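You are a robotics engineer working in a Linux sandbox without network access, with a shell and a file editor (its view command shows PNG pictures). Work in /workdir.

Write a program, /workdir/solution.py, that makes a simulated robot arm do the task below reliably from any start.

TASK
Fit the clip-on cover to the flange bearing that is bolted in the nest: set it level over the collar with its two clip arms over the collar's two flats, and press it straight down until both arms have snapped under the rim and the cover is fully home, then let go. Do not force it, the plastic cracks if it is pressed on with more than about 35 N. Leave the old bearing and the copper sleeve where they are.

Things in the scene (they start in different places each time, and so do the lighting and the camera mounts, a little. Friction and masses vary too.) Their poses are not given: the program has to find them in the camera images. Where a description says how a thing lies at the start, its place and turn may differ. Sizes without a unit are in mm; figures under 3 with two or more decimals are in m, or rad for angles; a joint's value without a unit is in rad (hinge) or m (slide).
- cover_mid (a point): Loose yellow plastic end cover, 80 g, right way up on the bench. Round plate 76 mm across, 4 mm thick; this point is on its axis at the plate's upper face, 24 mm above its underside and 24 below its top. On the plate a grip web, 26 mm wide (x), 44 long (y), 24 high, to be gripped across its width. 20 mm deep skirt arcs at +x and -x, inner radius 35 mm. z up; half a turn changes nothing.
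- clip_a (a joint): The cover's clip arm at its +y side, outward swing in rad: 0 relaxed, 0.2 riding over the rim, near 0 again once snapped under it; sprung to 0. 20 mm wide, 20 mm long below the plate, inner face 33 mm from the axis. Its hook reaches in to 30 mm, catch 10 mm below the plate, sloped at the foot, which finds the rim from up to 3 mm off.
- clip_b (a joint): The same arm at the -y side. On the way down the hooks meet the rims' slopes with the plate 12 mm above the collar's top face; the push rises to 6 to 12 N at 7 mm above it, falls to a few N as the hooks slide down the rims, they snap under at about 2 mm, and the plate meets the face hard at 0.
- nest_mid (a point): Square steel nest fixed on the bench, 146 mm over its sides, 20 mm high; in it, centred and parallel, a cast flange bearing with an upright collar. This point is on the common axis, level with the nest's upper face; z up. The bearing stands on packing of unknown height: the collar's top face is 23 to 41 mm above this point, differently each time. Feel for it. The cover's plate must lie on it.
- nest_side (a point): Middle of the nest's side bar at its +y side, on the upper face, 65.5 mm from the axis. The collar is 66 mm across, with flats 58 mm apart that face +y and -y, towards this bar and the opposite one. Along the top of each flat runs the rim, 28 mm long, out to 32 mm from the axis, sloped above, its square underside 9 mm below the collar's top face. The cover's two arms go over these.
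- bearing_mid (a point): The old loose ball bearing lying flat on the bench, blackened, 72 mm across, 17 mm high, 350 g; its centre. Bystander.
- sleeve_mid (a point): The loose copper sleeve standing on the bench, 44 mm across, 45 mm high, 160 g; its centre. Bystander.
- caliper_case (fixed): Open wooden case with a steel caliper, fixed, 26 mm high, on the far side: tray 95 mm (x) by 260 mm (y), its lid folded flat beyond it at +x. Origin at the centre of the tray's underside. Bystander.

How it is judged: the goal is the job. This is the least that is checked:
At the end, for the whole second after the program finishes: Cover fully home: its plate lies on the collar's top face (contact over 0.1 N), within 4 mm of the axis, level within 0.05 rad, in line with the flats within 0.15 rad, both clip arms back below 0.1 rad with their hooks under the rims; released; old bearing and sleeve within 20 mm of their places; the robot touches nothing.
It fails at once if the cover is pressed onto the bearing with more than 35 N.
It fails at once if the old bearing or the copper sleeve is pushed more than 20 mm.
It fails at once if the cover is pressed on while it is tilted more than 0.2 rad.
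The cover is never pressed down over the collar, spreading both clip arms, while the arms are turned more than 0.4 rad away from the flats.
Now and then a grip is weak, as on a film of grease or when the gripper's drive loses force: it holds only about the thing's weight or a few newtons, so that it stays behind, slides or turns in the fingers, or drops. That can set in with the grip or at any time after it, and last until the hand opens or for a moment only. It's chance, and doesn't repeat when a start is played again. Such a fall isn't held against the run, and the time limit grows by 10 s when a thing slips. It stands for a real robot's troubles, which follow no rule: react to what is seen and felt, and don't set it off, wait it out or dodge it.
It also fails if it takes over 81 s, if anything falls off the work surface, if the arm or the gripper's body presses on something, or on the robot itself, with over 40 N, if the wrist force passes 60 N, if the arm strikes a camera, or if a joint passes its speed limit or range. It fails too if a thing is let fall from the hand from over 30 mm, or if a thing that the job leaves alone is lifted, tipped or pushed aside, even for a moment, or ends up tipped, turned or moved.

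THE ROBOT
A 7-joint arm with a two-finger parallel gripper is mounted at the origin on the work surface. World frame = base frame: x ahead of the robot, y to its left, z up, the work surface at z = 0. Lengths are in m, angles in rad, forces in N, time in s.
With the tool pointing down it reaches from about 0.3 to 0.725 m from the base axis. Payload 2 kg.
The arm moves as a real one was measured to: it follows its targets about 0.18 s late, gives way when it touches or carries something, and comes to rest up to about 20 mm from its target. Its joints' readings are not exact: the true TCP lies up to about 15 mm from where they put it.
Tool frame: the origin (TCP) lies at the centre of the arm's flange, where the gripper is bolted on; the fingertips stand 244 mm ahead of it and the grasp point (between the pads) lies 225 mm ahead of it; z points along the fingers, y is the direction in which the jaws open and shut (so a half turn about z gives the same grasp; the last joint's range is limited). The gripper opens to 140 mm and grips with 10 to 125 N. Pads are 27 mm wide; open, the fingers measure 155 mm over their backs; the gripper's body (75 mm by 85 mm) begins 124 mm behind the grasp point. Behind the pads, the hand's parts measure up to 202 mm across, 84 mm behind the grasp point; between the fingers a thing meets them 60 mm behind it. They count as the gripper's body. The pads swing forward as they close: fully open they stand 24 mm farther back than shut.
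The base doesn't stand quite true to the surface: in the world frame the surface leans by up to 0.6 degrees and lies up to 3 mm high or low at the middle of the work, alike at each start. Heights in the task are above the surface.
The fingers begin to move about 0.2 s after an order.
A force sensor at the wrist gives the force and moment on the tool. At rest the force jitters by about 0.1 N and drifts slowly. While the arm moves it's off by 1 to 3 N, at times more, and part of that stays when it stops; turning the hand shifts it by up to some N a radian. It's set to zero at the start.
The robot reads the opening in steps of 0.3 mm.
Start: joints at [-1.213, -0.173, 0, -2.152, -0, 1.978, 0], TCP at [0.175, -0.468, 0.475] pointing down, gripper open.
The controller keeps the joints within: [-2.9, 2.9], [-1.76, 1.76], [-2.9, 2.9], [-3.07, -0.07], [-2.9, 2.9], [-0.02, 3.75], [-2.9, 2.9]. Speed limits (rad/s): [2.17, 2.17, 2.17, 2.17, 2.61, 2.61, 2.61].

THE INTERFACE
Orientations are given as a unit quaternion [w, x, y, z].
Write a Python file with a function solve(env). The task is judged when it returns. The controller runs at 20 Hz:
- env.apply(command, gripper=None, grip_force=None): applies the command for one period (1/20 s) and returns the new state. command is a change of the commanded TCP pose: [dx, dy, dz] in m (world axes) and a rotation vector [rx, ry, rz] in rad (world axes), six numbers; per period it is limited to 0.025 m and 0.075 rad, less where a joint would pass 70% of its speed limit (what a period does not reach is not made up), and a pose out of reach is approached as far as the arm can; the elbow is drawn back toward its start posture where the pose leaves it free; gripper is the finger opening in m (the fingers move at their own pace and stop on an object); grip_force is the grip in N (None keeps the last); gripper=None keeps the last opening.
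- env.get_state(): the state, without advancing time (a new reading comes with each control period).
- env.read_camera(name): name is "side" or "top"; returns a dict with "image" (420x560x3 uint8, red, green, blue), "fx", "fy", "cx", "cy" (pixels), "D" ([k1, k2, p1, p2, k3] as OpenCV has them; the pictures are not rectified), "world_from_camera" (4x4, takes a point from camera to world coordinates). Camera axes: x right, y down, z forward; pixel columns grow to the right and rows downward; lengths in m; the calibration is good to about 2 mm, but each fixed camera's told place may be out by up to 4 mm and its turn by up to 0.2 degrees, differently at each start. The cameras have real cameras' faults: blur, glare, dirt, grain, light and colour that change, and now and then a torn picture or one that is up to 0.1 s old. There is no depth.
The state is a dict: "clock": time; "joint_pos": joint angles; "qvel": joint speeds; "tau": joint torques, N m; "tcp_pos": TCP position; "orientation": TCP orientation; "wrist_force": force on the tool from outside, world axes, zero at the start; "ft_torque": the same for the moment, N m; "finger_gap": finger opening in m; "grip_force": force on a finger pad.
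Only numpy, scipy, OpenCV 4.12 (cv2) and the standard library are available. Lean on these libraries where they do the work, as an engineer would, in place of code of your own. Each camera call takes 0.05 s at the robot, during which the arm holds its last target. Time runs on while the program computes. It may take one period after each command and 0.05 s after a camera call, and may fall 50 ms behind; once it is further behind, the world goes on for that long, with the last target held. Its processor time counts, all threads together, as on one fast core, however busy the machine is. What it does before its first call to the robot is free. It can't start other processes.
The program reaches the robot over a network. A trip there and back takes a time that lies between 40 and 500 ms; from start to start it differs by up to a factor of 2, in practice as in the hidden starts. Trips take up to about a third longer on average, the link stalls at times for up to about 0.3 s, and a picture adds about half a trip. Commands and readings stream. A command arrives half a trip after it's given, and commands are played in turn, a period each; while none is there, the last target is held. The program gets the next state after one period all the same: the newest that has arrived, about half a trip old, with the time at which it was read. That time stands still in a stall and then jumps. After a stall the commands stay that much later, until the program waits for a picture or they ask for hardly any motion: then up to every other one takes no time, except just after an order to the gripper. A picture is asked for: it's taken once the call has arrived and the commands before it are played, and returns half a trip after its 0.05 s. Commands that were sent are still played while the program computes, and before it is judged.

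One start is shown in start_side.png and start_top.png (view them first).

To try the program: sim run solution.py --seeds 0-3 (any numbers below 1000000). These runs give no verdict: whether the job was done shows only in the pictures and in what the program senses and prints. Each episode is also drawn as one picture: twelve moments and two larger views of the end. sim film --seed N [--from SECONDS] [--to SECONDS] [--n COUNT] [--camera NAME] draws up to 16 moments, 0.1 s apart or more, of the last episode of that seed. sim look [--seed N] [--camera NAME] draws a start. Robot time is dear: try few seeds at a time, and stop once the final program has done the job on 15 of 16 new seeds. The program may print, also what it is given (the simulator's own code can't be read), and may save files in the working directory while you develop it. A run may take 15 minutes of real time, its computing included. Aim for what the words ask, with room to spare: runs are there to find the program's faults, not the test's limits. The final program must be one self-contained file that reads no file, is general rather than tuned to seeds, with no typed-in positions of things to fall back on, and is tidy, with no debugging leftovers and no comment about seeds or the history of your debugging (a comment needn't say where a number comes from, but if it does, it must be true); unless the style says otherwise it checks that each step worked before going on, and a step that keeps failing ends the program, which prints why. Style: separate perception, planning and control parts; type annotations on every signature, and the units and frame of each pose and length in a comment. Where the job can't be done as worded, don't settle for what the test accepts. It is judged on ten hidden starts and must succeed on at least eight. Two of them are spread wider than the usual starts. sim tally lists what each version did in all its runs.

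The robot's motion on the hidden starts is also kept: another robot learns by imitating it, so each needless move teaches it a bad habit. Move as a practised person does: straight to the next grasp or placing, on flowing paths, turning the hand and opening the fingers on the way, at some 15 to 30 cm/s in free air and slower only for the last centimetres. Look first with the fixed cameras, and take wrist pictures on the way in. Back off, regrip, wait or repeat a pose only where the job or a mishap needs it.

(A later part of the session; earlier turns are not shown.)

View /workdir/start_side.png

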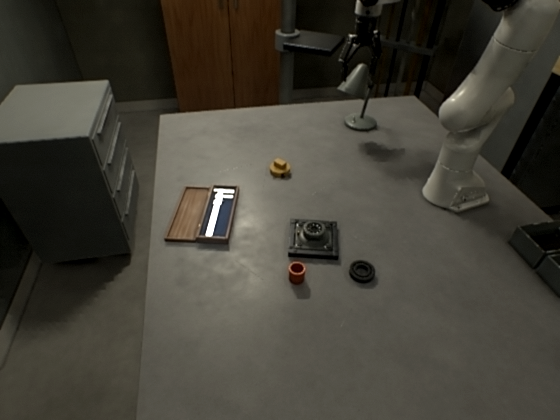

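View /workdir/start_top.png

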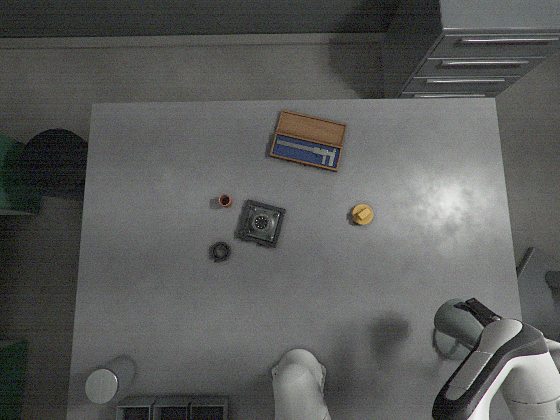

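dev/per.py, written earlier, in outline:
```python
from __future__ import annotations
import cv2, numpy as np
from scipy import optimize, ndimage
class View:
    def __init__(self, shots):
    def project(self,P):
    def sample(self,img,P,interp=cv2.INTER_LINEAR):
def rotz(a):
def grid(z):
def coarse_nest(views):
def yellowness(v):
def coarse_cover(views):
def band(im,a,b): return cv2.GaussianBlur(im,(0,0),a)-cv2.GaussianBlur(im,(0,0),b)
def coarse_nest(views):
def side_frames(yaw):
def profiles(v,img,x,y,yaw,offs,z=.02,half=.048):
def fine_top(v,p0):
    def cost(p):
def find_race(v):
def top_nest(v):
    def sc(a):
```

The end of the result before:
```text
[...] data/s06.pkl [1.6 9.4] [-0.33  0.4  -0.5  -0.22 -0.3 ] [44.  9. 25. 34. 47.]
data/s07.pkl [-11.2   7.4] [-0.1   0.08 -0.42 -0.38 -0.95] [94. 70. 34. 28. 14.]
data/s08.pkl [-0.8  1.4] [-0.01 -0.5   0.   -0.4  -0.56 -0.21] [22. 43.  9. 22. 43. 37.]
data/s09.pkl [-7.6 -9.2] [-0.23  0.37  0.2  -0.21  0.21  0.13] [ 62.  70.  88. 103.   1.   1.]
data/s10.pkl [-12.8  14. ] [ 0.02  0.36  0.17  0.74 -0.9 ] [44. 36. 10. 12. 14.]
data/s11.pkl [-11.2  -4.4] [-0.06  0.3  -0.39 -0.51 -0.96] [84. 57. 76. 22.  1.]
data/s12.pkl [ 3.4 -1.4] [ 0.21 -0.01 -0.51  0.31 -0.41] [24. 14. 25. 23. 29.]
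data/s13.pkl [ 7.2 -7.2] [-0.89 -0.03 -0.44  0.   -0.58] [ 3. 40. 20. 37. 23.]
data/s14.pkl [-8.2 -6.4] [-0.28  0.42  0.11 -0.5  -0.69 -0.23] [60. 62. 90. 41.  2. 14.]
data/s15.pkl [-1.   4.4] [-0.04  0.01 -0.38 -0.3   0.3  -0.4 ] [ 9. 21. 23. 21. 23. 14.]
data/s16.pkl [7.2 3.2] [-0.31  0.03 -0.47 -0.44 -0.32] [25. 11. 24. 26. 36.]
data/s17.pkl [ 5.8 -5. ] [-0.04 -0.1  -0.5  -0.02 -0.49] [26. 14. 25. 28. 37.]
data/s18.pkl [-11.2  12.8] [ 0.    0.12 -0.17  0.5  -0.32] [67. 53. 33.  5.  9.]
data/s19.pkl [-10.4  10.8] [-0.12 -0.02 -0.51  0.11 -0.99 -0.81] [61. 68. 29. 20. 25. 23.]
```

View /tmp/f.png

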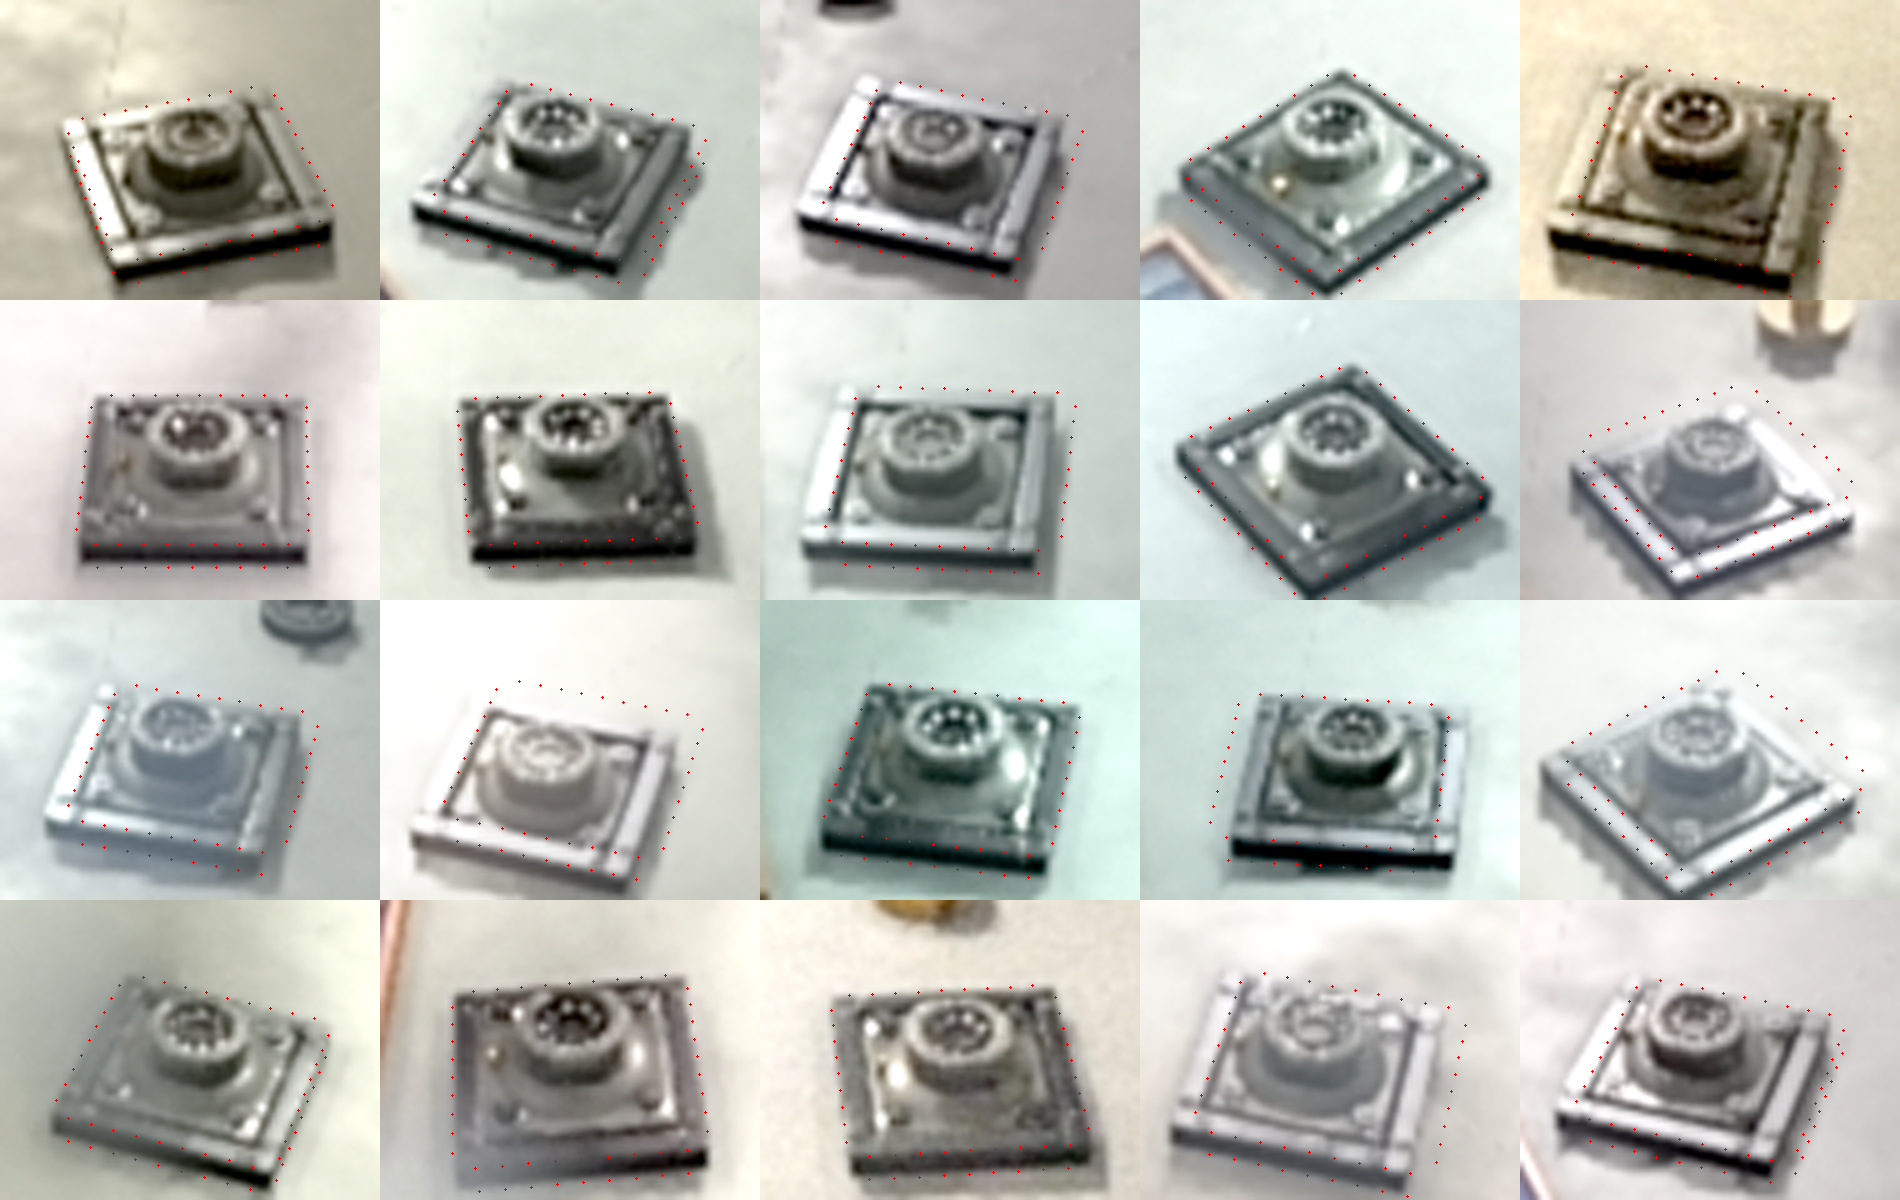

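```bash
cd /workdir; cat > dev/rend.py <<'E'
from per import *
SS=4
def circle(r,z,a0=0.,a1=2*np.pi,n=36):
    a=np.linspace(a0,a1,n); return np.c_[r*np.cos(a),r*np.sin(a),np.full(n,z)]
def rect(hx,hy,z): return np.array([[hx,-hy,z],[hx,hy,z],[-hx,hy,z],[-hx,-hy,z]])
def wall(top,z):
    low=top[::-1].copy(); low[:,2]=z; return np.vstack([top,low])
def faces_eye(a,b,eye):
    d=b-a; return d[1]*(eye[0]-a[0])-d[0]*(eye[1]-a[1])>0
def box(top,z,eye):
    return [wall(top[[k,(k+1)%4]],z) for k in range(4) if faces_eye(top[k],top[(k+1)%4],eye)]+[top]
G=dict(fl=.036,wallh=.02,dr0=.036,dr1=.048,race=.024,fh=.056,inner=.058,outer=.073,col=.033,blur=.8)
def nest_faces(h,eye,G=G):
    """origin nest_mid"""
    az=np.arctan2(eye[1],eye[0]); F=[]; o,n=G['outer'],G['inner']; zf=h-G['fl']
    Q=[rotz(k*np.pi/2) for k in range(4)]
    near=[(eye@R)[0]>o for R in Q]
    for R,nr in zip(Q,near):
        z=-.02 if nr else 0
        for a,b in((-1,-.33),(-.33,.33),(.33,1)):
            F.append(np.array([[.05,a*.05,z],[.12,a*.12,z],[.12,b*.12,z],[.05,b*.05,z]])@R.T)
    F.append(rect(o,o,0))
    def bars(R): return [np.array([[n,a*n,0],[o,a*o,0],[o,b*o,0],[n,b*n,0]])@R.T for a,b in((-1,0),(0,1))]
    for R,nr in zip(Q,near):
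        if not nr: F+=bars(R)
    f=G['fh']
    inner=[np.array([[0,0,zf],[f,0,zf],[f,f,zf],[0,f,zf]])@R.T for R in Q]
    S=np.linspace(az-np.pi*.7,az+np.pi*.7,7)
    inner+=[np.vstack([circle(G['dr0'],h-G['wallh'],a,b,5),circle(G['dr1'],zf,b,a,5)]) for a,b in zip(S,S[1:])]
    inner.append(circle(G['dr0'],h-G['wallh']))
    front=[]
    for R,nr in zip(Q,near):
        if nr: front+=bars(R)+[wall(np.array([[o,-o,0],[o,o,0]]),-.02)@R.T]
    F+=inner+front
    def collar(a,b,m):
        c=circle(G['col'],h,a,b,m); c[:,1]=c[:,1].clip(-.0305,.0305); return c
    S=np.linspace(az-np.pi/2,az+np.pi/2,4)
    F+=[wall(collar(a,b,7),h-G['wallh']) for a,b in zip(S,S[1:])]
    F+=[collar(0,2*np.pi,37),circle(G['race'],h),circle(.012,h)]
    return F
class Patch:
    def __init__(s,v,centre,half,blur):
        s.v=v; s.corner=np.round(v.project(centre)).astype(int)-half; s.size=2*np.array(half)+1; s.blur=blur
        w,h=s.size; s.idx=(np.arange(h*SS)[:,None]//SS*w+np.arange(w*SS)//SS).ravel()
    def crop(s,img,shift=(0,0)):
        return cv2.getRectSubPix(img,tuple(map(int,s.size)),tuple(map(float,s.corner+(s.size-1)/2+shift)))
    def render(s,faces,R,t,blur=None):
        w,h=s.size; lab=np.zeros((h*SS,w*SS),np.uint8)
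        uv=(s.v.project(np.vstack(faces)@R.T+t)-s.corner+.5)*SS-.5
        uv=np.round(uv*16).astype(np.int32); k=0
        for i,f in enumerate(faces):
            cv2.fillPoly(lab,[uv[k:k+len(f)]],i+1,cv2.LINE_8,4); k+=len(f)
        n=len(faces)+1
        m=np.bincount(s.idx*n+lab.ravel(),minlength=w*h*n).reshape(h,w,n).astype(np.float32)/SS**2
        return cv2.GaussianBlur(m,(5,5),blur or s.blur).reshape(-1,n)
def fitlin(A,y):
    A=A.astype(float); c=np.linalg.solve(A.T@A+1e-3*np.eye(A.shape[1]),A.T@y); return A@c
def gauss_newton(res,x,steps,iters=6):
    x=np.array(x,float); steps=np.array(steps)
    for _ in range(iters):
        r=res(x); J=np.array([(res(x+e)-res(x-e))/2 for e in np.diag(steps)]).T
        sc=1.5*np.sqrt(np.mean(r**2)); w=1/(1+(r/sc)**2)**.5
        d=np.linalg.lstsq(J*w[:,None]**.5,-r*w**.5,rcond=None)[0]; x+=np.clip(d,-3,3)*steps
        if abs(d).max()<.15: break
    return x
def fit_nest(v,p,G=G,init=None,dbg=False):
    R=rotz(p[2]); t=np.array([p[0],p[1],.02]); eye=(v.origin-t)@R
    pa=Patch(v,t,(46,36),G['blur']); img=np.sqrt(v.gray+5)
    def region(t):
        F=nest_faces(.032,eye,G); m=pa.render(F,R,t); core=1-m[:,:13].sum(1)
        return cv2.dilate((core.reshape(pa.size[::-1])>.5).astype(np.uint8),cv2.getStructuringElement(cv2.MORPH_ELLIPSE,(7,7))).ravel()>0
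    if init is None:
        use=region(t); k=np.arange(-4,4.1,1); sh=np.array([(a,b) for a in k for b in k])
        Y=np.array([pa.crop(img,s).ravel()[use] for s in sh]).T.astype(float); best=(9,)
        for h in np.arange(.023,.042,.0045):
            A=pa.render(nest_faces(h,eye,G),R,t)[use]; e=((Y-fitlin(A,Y))**2).mean(0)/Y.var(0)
            if e.min()<best[0]: best=(e.min(),sh[e.argmin()],h)
        J=np.array([(v.project(t+d)-v.project(t))/.001 for d in np.eye(3)[:2]*.001]).T
        init=np.r_[t[:2]+np.linalg.solve(J,best[1]),best[2]]
    use=region(np.r_[init[:2],.02]); y=pa.crop(img).ravel()[use].astype(float)
    def res(x):
        A=pa.render(nest_faces(x[2],eye,G),R,np.r_[x[:2],.02])[use]; return y-fitlin(A,y)
    x=gauss_newton(res,init,[.0007,.001,.001]); r=res(x)
    if dbg:
        o=pa.crop(img).ravel().copy(); m=o.copy(); m[use]=y-r
        return x,r.var()/y.var(),np.vstack([o.reshape(pa.size[::-1]),m.reshape(pa.size[::-1])]),use,pa,eye
    return x,r.var()/y.var()
E
cat > dev/a3.py <<'E'
import pickle,glob,time
from rend import *
np.set_printoptions(linewidth=200,suppress=True,precision=2)
D=[]
for f in sorted(glob.glob('data/s*.pkl')):
    d=pickle.load(open(f,'rb')); V=[View(d[n][:2]) for n in('side','top')]; D.append([V[0],top_nest(V[1])[0],None])
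def show():
  A=[]
  for d in D:
    v,p,_=d; t=time.time(); x,e,im,use,pa,eye=fit_nest(v,p,dbg=True); d[2]=(x,use,pa,eye); print((x-[p[0],p[1],0])*1e3,round(e,3),round(time.time()-t,2))
    A.append(cv2.resize(((im-im.min())/np.ptp(im)*255).astype(np.uint8),None,fx=3,fy=3,interpolation=cv2.INTER_CUBIC))
  A.append(A[0]*0)
  cv2.imwrite('/tmp/f.png',np.vstack([np.hstack(A[i:i+7]) for i in range(0,21,7)]))
show()
keys=['fl','wallh','dr0','dr1','race','fh','inner','col','blur']
for it in range(3):
    def res(g):
        G.update(zip(keys,g)); o=[]
        for v,p,(x,use,pa,eye) in D:
            y=pa.crop(np.sqrt(v.gray+5)).ravel()[use].astype(float); A=pa.render(nest_faces(x[2],eye,G),rotz(p[2]),np.r_[x[:2],.02],G['blur'])[use]; o.append((y-fitlin(A,y))/y.std())
        return np.concatenate(o)
    g=gauss_newton(res,[G[k] for k in keys],[.001]*8+[.05],5); print(res(g).var(),{k:round(float(x),4) for k,x in G.items()})
    for d in D:
        x,e,im,use,pa,eye=fit_nest(d[0],d[1],dbg=True); d[2]=(x,use,pa,eye)
show()
E
OPENBLAS_NUM_THREADS=1 python3 dev/a3.py
```

View /tmp/f.png

```text
[ 0.77  3.96 36.05] 0.133 0.28
[-1.97  5.14 36.11] 0.165 0.21
[ 1.6   8.29 26.84] 0.138 0.12
[  3.05 -20.84  22.2 ] 0.197 0.21
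[ 0.51 -0.43 38.16] 0.141 0.25
[ 1.79  4.24 27.38] 0.144 0.26
[ 2.36  8.88 34.78] 0.151 0.28
[ 1.96  3.39 24.91] 0.117 0.27
[-0.77 -0.   30.96] 0.163 0.25
[ 0.74 11.75 42.78] 0.112 0.23
[ 0.43  9.91 37.49] 0.118 0.25
[10.99  3.7  26.27] 0.117 0.28
[ 3.35 -1.97 36.44] 0.156 0.2
[-6.07 -2.97 36.79] 0.108 0.27
[ 4.15  0.12 40.06] 0.098 0.21
[-1.45  4.64 37.03] 0.195 0.26
[ 4.54 -9.73 28.22] 0.196 0.25
[ 4.28 -5.37 30.84] 0.17 0.1
[ 1.43  5.96 37.28] 0.126 0.23
[ 0.08  3.64 38.14] 0.148 0.22
0.13532198739625162 {'fl': 0.0351, 'wallh': 0.0248, 'dr0': 0.0319, 'dr1': 0.0474, 'race': 0.0239, 'fh': 0.0548, 'inner': 0.0583, 'outer': 0.073, 'col': 0.0315, 'blur': 0.8276}
0.1337766132480938 {'fl': 0.0347, 'wallh': 0.0266, 'dr0': 0.0313, 'dr1': 0.0473, 'race': 0.0237, 'fh': 0.0545, 'inner': 0.0581, 'outer': 0.073, 'col': 0.0316, 'blur': 0.8029}
0.13372922157564246 {'fl': 0.0342, 'wallh': 0.028, 'dr0': 0.0319, 'dr1': 0.0473, 'race': 0.024, 'fh': 0.0543, 'inner': 0.0581, 'outer': 0.073, 'col': 0.0313, 'blur': 0.8045}
[ 0.04  3.65 33.99] 0.109 0.11
[-2.45  5.17 34.42] 0.139 0.22
[ 1.79  8.6  26.98] 0.121 0.15
[  3.04 -20.92  22.48] 0.196 0.23
[ 0.7   0.17 38.04] 0.115 0.17
[ 1.65  4.28 28.37] 0.131 0.14
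[ 2.71  9.03 35.8 ] 0.147 0.22
[ 2.38  3.49 24.53] 0.103 0.22
[-0.52  0.64 32.04] 0.154 0.32
[ 0.48 11.61 40.14] 0.098 0.15
[ 0.37  9.87 36.53] 0.103 0.16
[11.45  3.97 26.4 ] 0.108 0.2
[ 3.34 -2.18 35.17] 0.145 0.27
[-6.06 -2.66 35.53] 0.089 0.18
[ 4.21  0.24 37.45] 0.092 0.2
[-2.18  4.32 35.77] 0.193 0.23
[  4.51 -11.12  25.87] 0.199 0.22
[ 5.09 -5.34 30.33] 0.163 0.2
[ 1.29  6.07 35.03] 0.113 0.25
[ 0.21  3.97 37.06] 0.121 0.25
```

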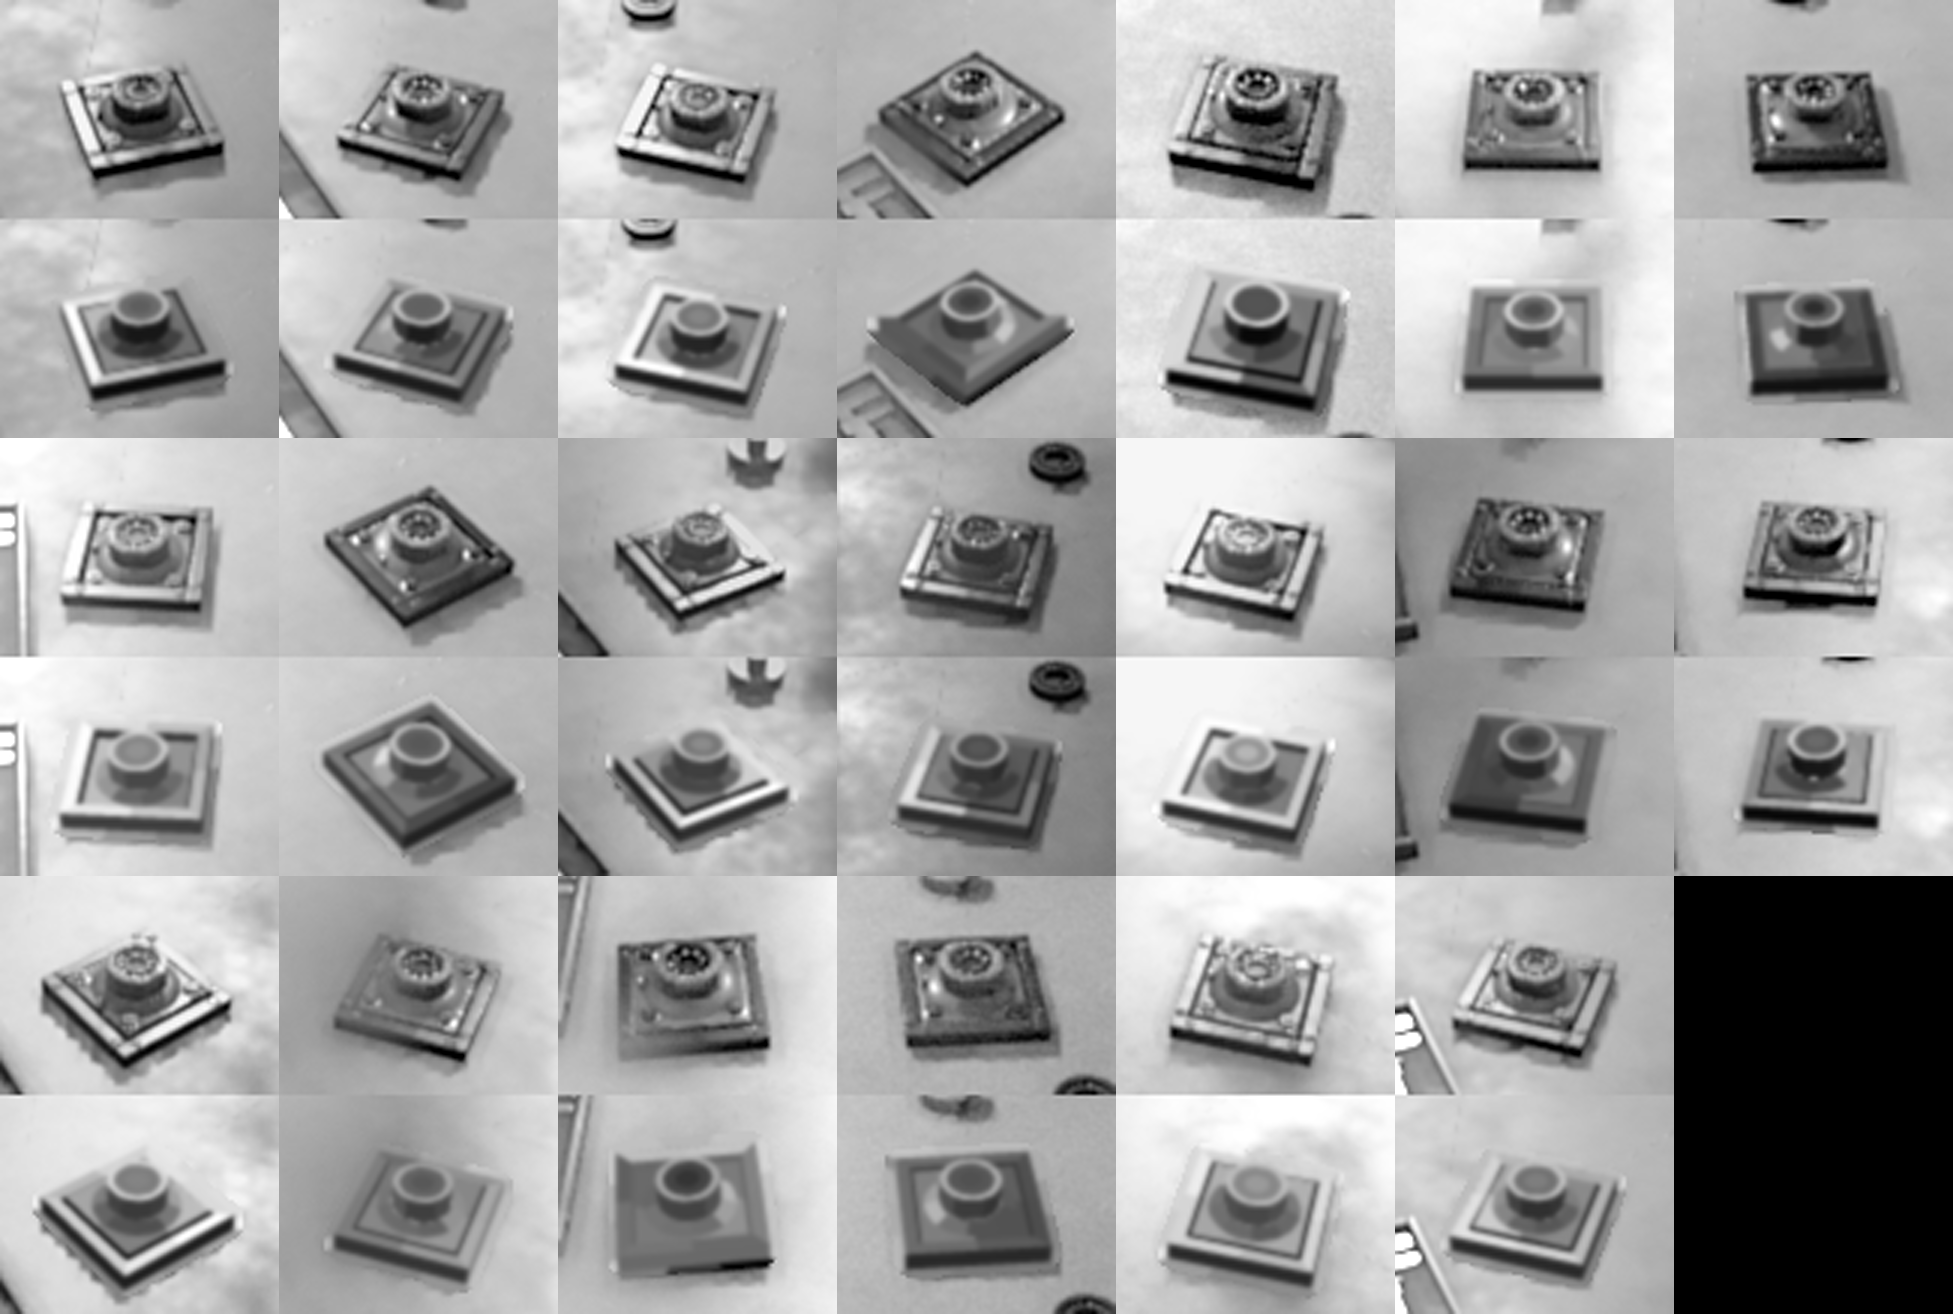

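```bash
cd /workdir; cat >> dev/rend.py <<'E'
C=dict(arc=1.0,sr=.038,pr=.038,arm=.036,blur=1.,blurl=.8,pad=.008,armw=.01)
def cover_faces(eye,grip=None,C=C):
    az=np.arctan2(eye[1],eye[0]); far=[];near=[]
    for s in (0,np.pi):
        S=s+np.linspace(-C['arc'],C['arc'],4)
        for a,b in zip(S,S[1:]):
            (near if np.cos((a+b)/2-az)>0 else far).append(wall(circle(C['sr'],-.004,a,b,5),-.024))
        (near if np.cos(s+np.pi/2-az)>0 else far).append(wall(np.array([[C['armw'],C['arm'],-.004],[-C['armw'],C['arm'],-.004]]),-.024)@rotz(s).T)
    S=az+np.linspace(-np.pi/2,np.pi/2,4)
    F=far+near+[wall(circle(C['pr'],0,a,b,7),-.004) for a,b in zip(S,S[1:])]+[circle(C['pr'],0)]
    web=box(rect(.013,.022,.024),0,eye)
    if grip is None: return F+web
    s=np.sign(eye[0]); pad=lambda s: box(rect(C['pad']/2,.0135,.07)+[s*(.013+C['pad']/2),grip,0],0.001,eye)
    return F+pad(-s)+web+pad(s)
def chroma(v):
    r,g,b=cv2.split(yellowness(v)); return ((r+g)/2-b)/np.sqrt((r+g+b)/3+20)*.5, 2*np.sqrt((r+g)/2+20)*.5
def fit_cover(v,c,yaw,grip=None,bg=None,dbg=False,C=C,coarse=6,WL=.7):
    t=np.array(c,float); R=rotz(yaw); eye=(v.origin-t)@R
    pa=Patch(v,t,(28,28),C['blur']); ch,lum=chroma(v)
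    J=np.array([(v.project(t+d)-v.project(t))/.001 for d in np.eye(3)[:2]*.001]).T
    n0=len(cover_faces(eye,None,C))
    def regions(t,g):
        core=(1-pa.render(cover_faces(eye,None,C),R,t)[:,0]).reshape(pa.size[::-1])
        return cv2.dilate((core>.5).astype(np.uint8),cv2.getStructuringElement(cv2.MORPH_ELLIPSE,(9,9))).ravel()>0, core.ravel()>.9
    if coarse:
        use,ins=regions(t,grip); k=np.arange(-coarse,coarse+.1,1); sh=np.array([(a,b) for a in k for b in k])
        Y=np.array([pa.crop(ch,s).ravel()[use] for s in sh]).T.astype(float)
        core=1-pa.render(cover_faces(eye,None,C),R,t)[use,0]; core-=core.mean()
        t[:2]+=np.linalg.solve(J,sh[(core@Y).argmax()])
    use,ins=regions(t,grip); y=pa.crop(ch).ravel()[use].astype(float); l=pa.crop(lum).ravel()[ins].astype(float)
    def res(x,C=C):
        A=pa.render(cover_faces(eye,None if grip is None else x[2],C),rotz(yaw if grip is not None else x[2]),np.r_[x[:2],t[2]],C['blur'])
        return np.r_[y-fitlin(A[use],y),WL*(l-fitlin(A[ins],l))]
    if grip is None: x=gauss_newton(res,np.r_[t[:2],yaw],[.0007,.001,.04],8)
    else:
        g=min(np.arange(-.021,.022,.007),key=lambda g:(res(np.r_[t[:2],g])**2).sum())
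        x=gauss_newton(res,np.r_[t[:2],g],[.0007,.001,.002],8)
    r=res(x); e=r[:len(y)].var()/y.var()
    if dbg:
        o=pa.crop(ch).ravel().copy(); m=o*0; m[use]=y-r[:len(y)]; o2=pa.crop(lum).ravel().copy(); m2=o2.copy(); m2[ins]=l-r[len(y):]/WL
        sh=pa.size[::-1]; nrm=lambda a:(a-a.min())/np.ptp(a)*255
        return x,e,np.vstack([nrm(np.hstack([o.reshape(sh),m.reshape(sh)])),nrm(np.hstack([o2.reshape(sh),m2.reshape(sh)]))]).astype(np.uint8),lambda C:res(x,C)/y.std()
    return x,e
E
cat > dev/a4.py <<'E'
import pickle,glob,time
from rend import *
np.set_printoptions(linewidth=200,suppress=True,precision=2)
def run():
  A=[];RS=[]
  for f in sorted(glob.glob('data/s*.pkl')):
    d=pickle.load(open(f,'rb')); V=[View(d[n][:1]) for n in('side','top')]
    t=time.time();c=coarse_cover(V); c=np.array([c[1],c[2],.024]); yaw,_=web_yaw(V[1:],[c])
    o=[fit_cover(v,c,yaw,dbg=True) for v in V]; y2,tot=web_yaw(V,[np.r_[q[0][:2],.024] for q in o])
    o=[fit_cover(v,c,y2,dbg=True) for v in V]
    print(f,(o[0][0]-o[1][0])[:2]*1e3,np.degrees([yaw,y2,o[0][0][2],o[1][0][2]]).round(),round(o[0][1],3),round(o[1][1],3),round(time.time()-t,2))
    A.append(cv2.resize(np.hstack([q[2] for q in o]),None,fx=2,fy=2,interpolation=cv2.INTER_CUBIC)); RS.append(o[0][3])
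  cv2.imwrite('/tmp/f.png',np.vstack([np.hstack(A[i:i+4]) for i in range(0,20,4)])); return RS
RS=run()
keys=['arc','sr','pr','arm','armw','blur']
g=gauss_newton(lambda g:np.concatenate([r({**C,**dict(zip(keys,g))}) for r in RS]),[C[k] for k in keys],[.03,.0007,.0007,.001,.001,.05],6); print(dict(zip(keys,g.round(4))))
E
OPENBLAS_NUM_THREADS=1 python3 dev/a4.py
```

View /tmp/f.png

```text
data/s00.pkl [0.26 8.29] [10.  8.  4. 11.] 0.074 0.057 0.71
data/s01.pkl [-0.9   9.52] [30. 18. 13. 20.] 0.041 0.056 0.69
data/s02.pkl [0.77 7.31] [152. 146. 147. 146.] 0.048 0.16 0.49
data/s03.pkl [7.68 0.15] [102. 102. 100.  99.] 0.044 0.063 0.64
data/s04.pkl [-0.71  2.75] [4. 4. 2. 8.] 0.095 0.062 0.71
data/s05.pkl [3.82 7.39] [138. 140. 142. 138.] 0.105 0.069 0.72
data/s06.pkl [3.82 8.98] [120.  94.  95.  92.] 0.047 0.179 0.91
data/s07.pkl [2.67 9.61] [152. 154. 160. 151.] 0.054 0.076 0.82
data/s08.pkl [0.04 2.96] [176. 176. 179. 176.] 0.052 0.059 0.79
data/s09.pkl [ 6.01 15.75] [170. 170. 168. 165.] 0.088 0.249 0.62
data/s10.pkl [-1.47  9.49] [158. 160. 162. 156.] 0.06 0.073 0.91
data/s11.pkl [15.95 30.42] [ 8. 38. 41. 28.] 0.154 0.152 0.71
data/s12.pkl [1.97 1.38] [72. 70. 73. 67.] 0.04 0.06 0.55
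data/s13.pkl [-6.57 -3.01] [56. 54. 56. 52.] 0.053 0.193 0.43
data/s14.pkl [5.57 0.92] [128. 128. 129. 123.] 0.048 0.071 0.55
data/s15.pkl [1.4  5.94] [72. 70. 68. 71.] 0.096 0.068 0.54
data/s16.pkl [8.07 5.86] [ 96. 176. 170. 182.] 0.073 0.132 0.54
data/s17.pkl [ 6.02 -3.27] [40. 44. 45. 43.] 0.054 0.059 0.52
data/s18.pkl [1.81 9.23] [106. 102. 105. 105.] 0.039 0.069 0.78
data/s19.pkl [2.06 6.11] [58. 98. 91. 91.] 0.033 0.067 0.67
{'arc': np.float64(1.0744), 'sr': np.float64(0.0359), 'pr': np.float64(0.0376), 'arm': np.float64(0.0347), 'armw': np.float64(0.0123), 'blur': np.float64(1.9)}
```

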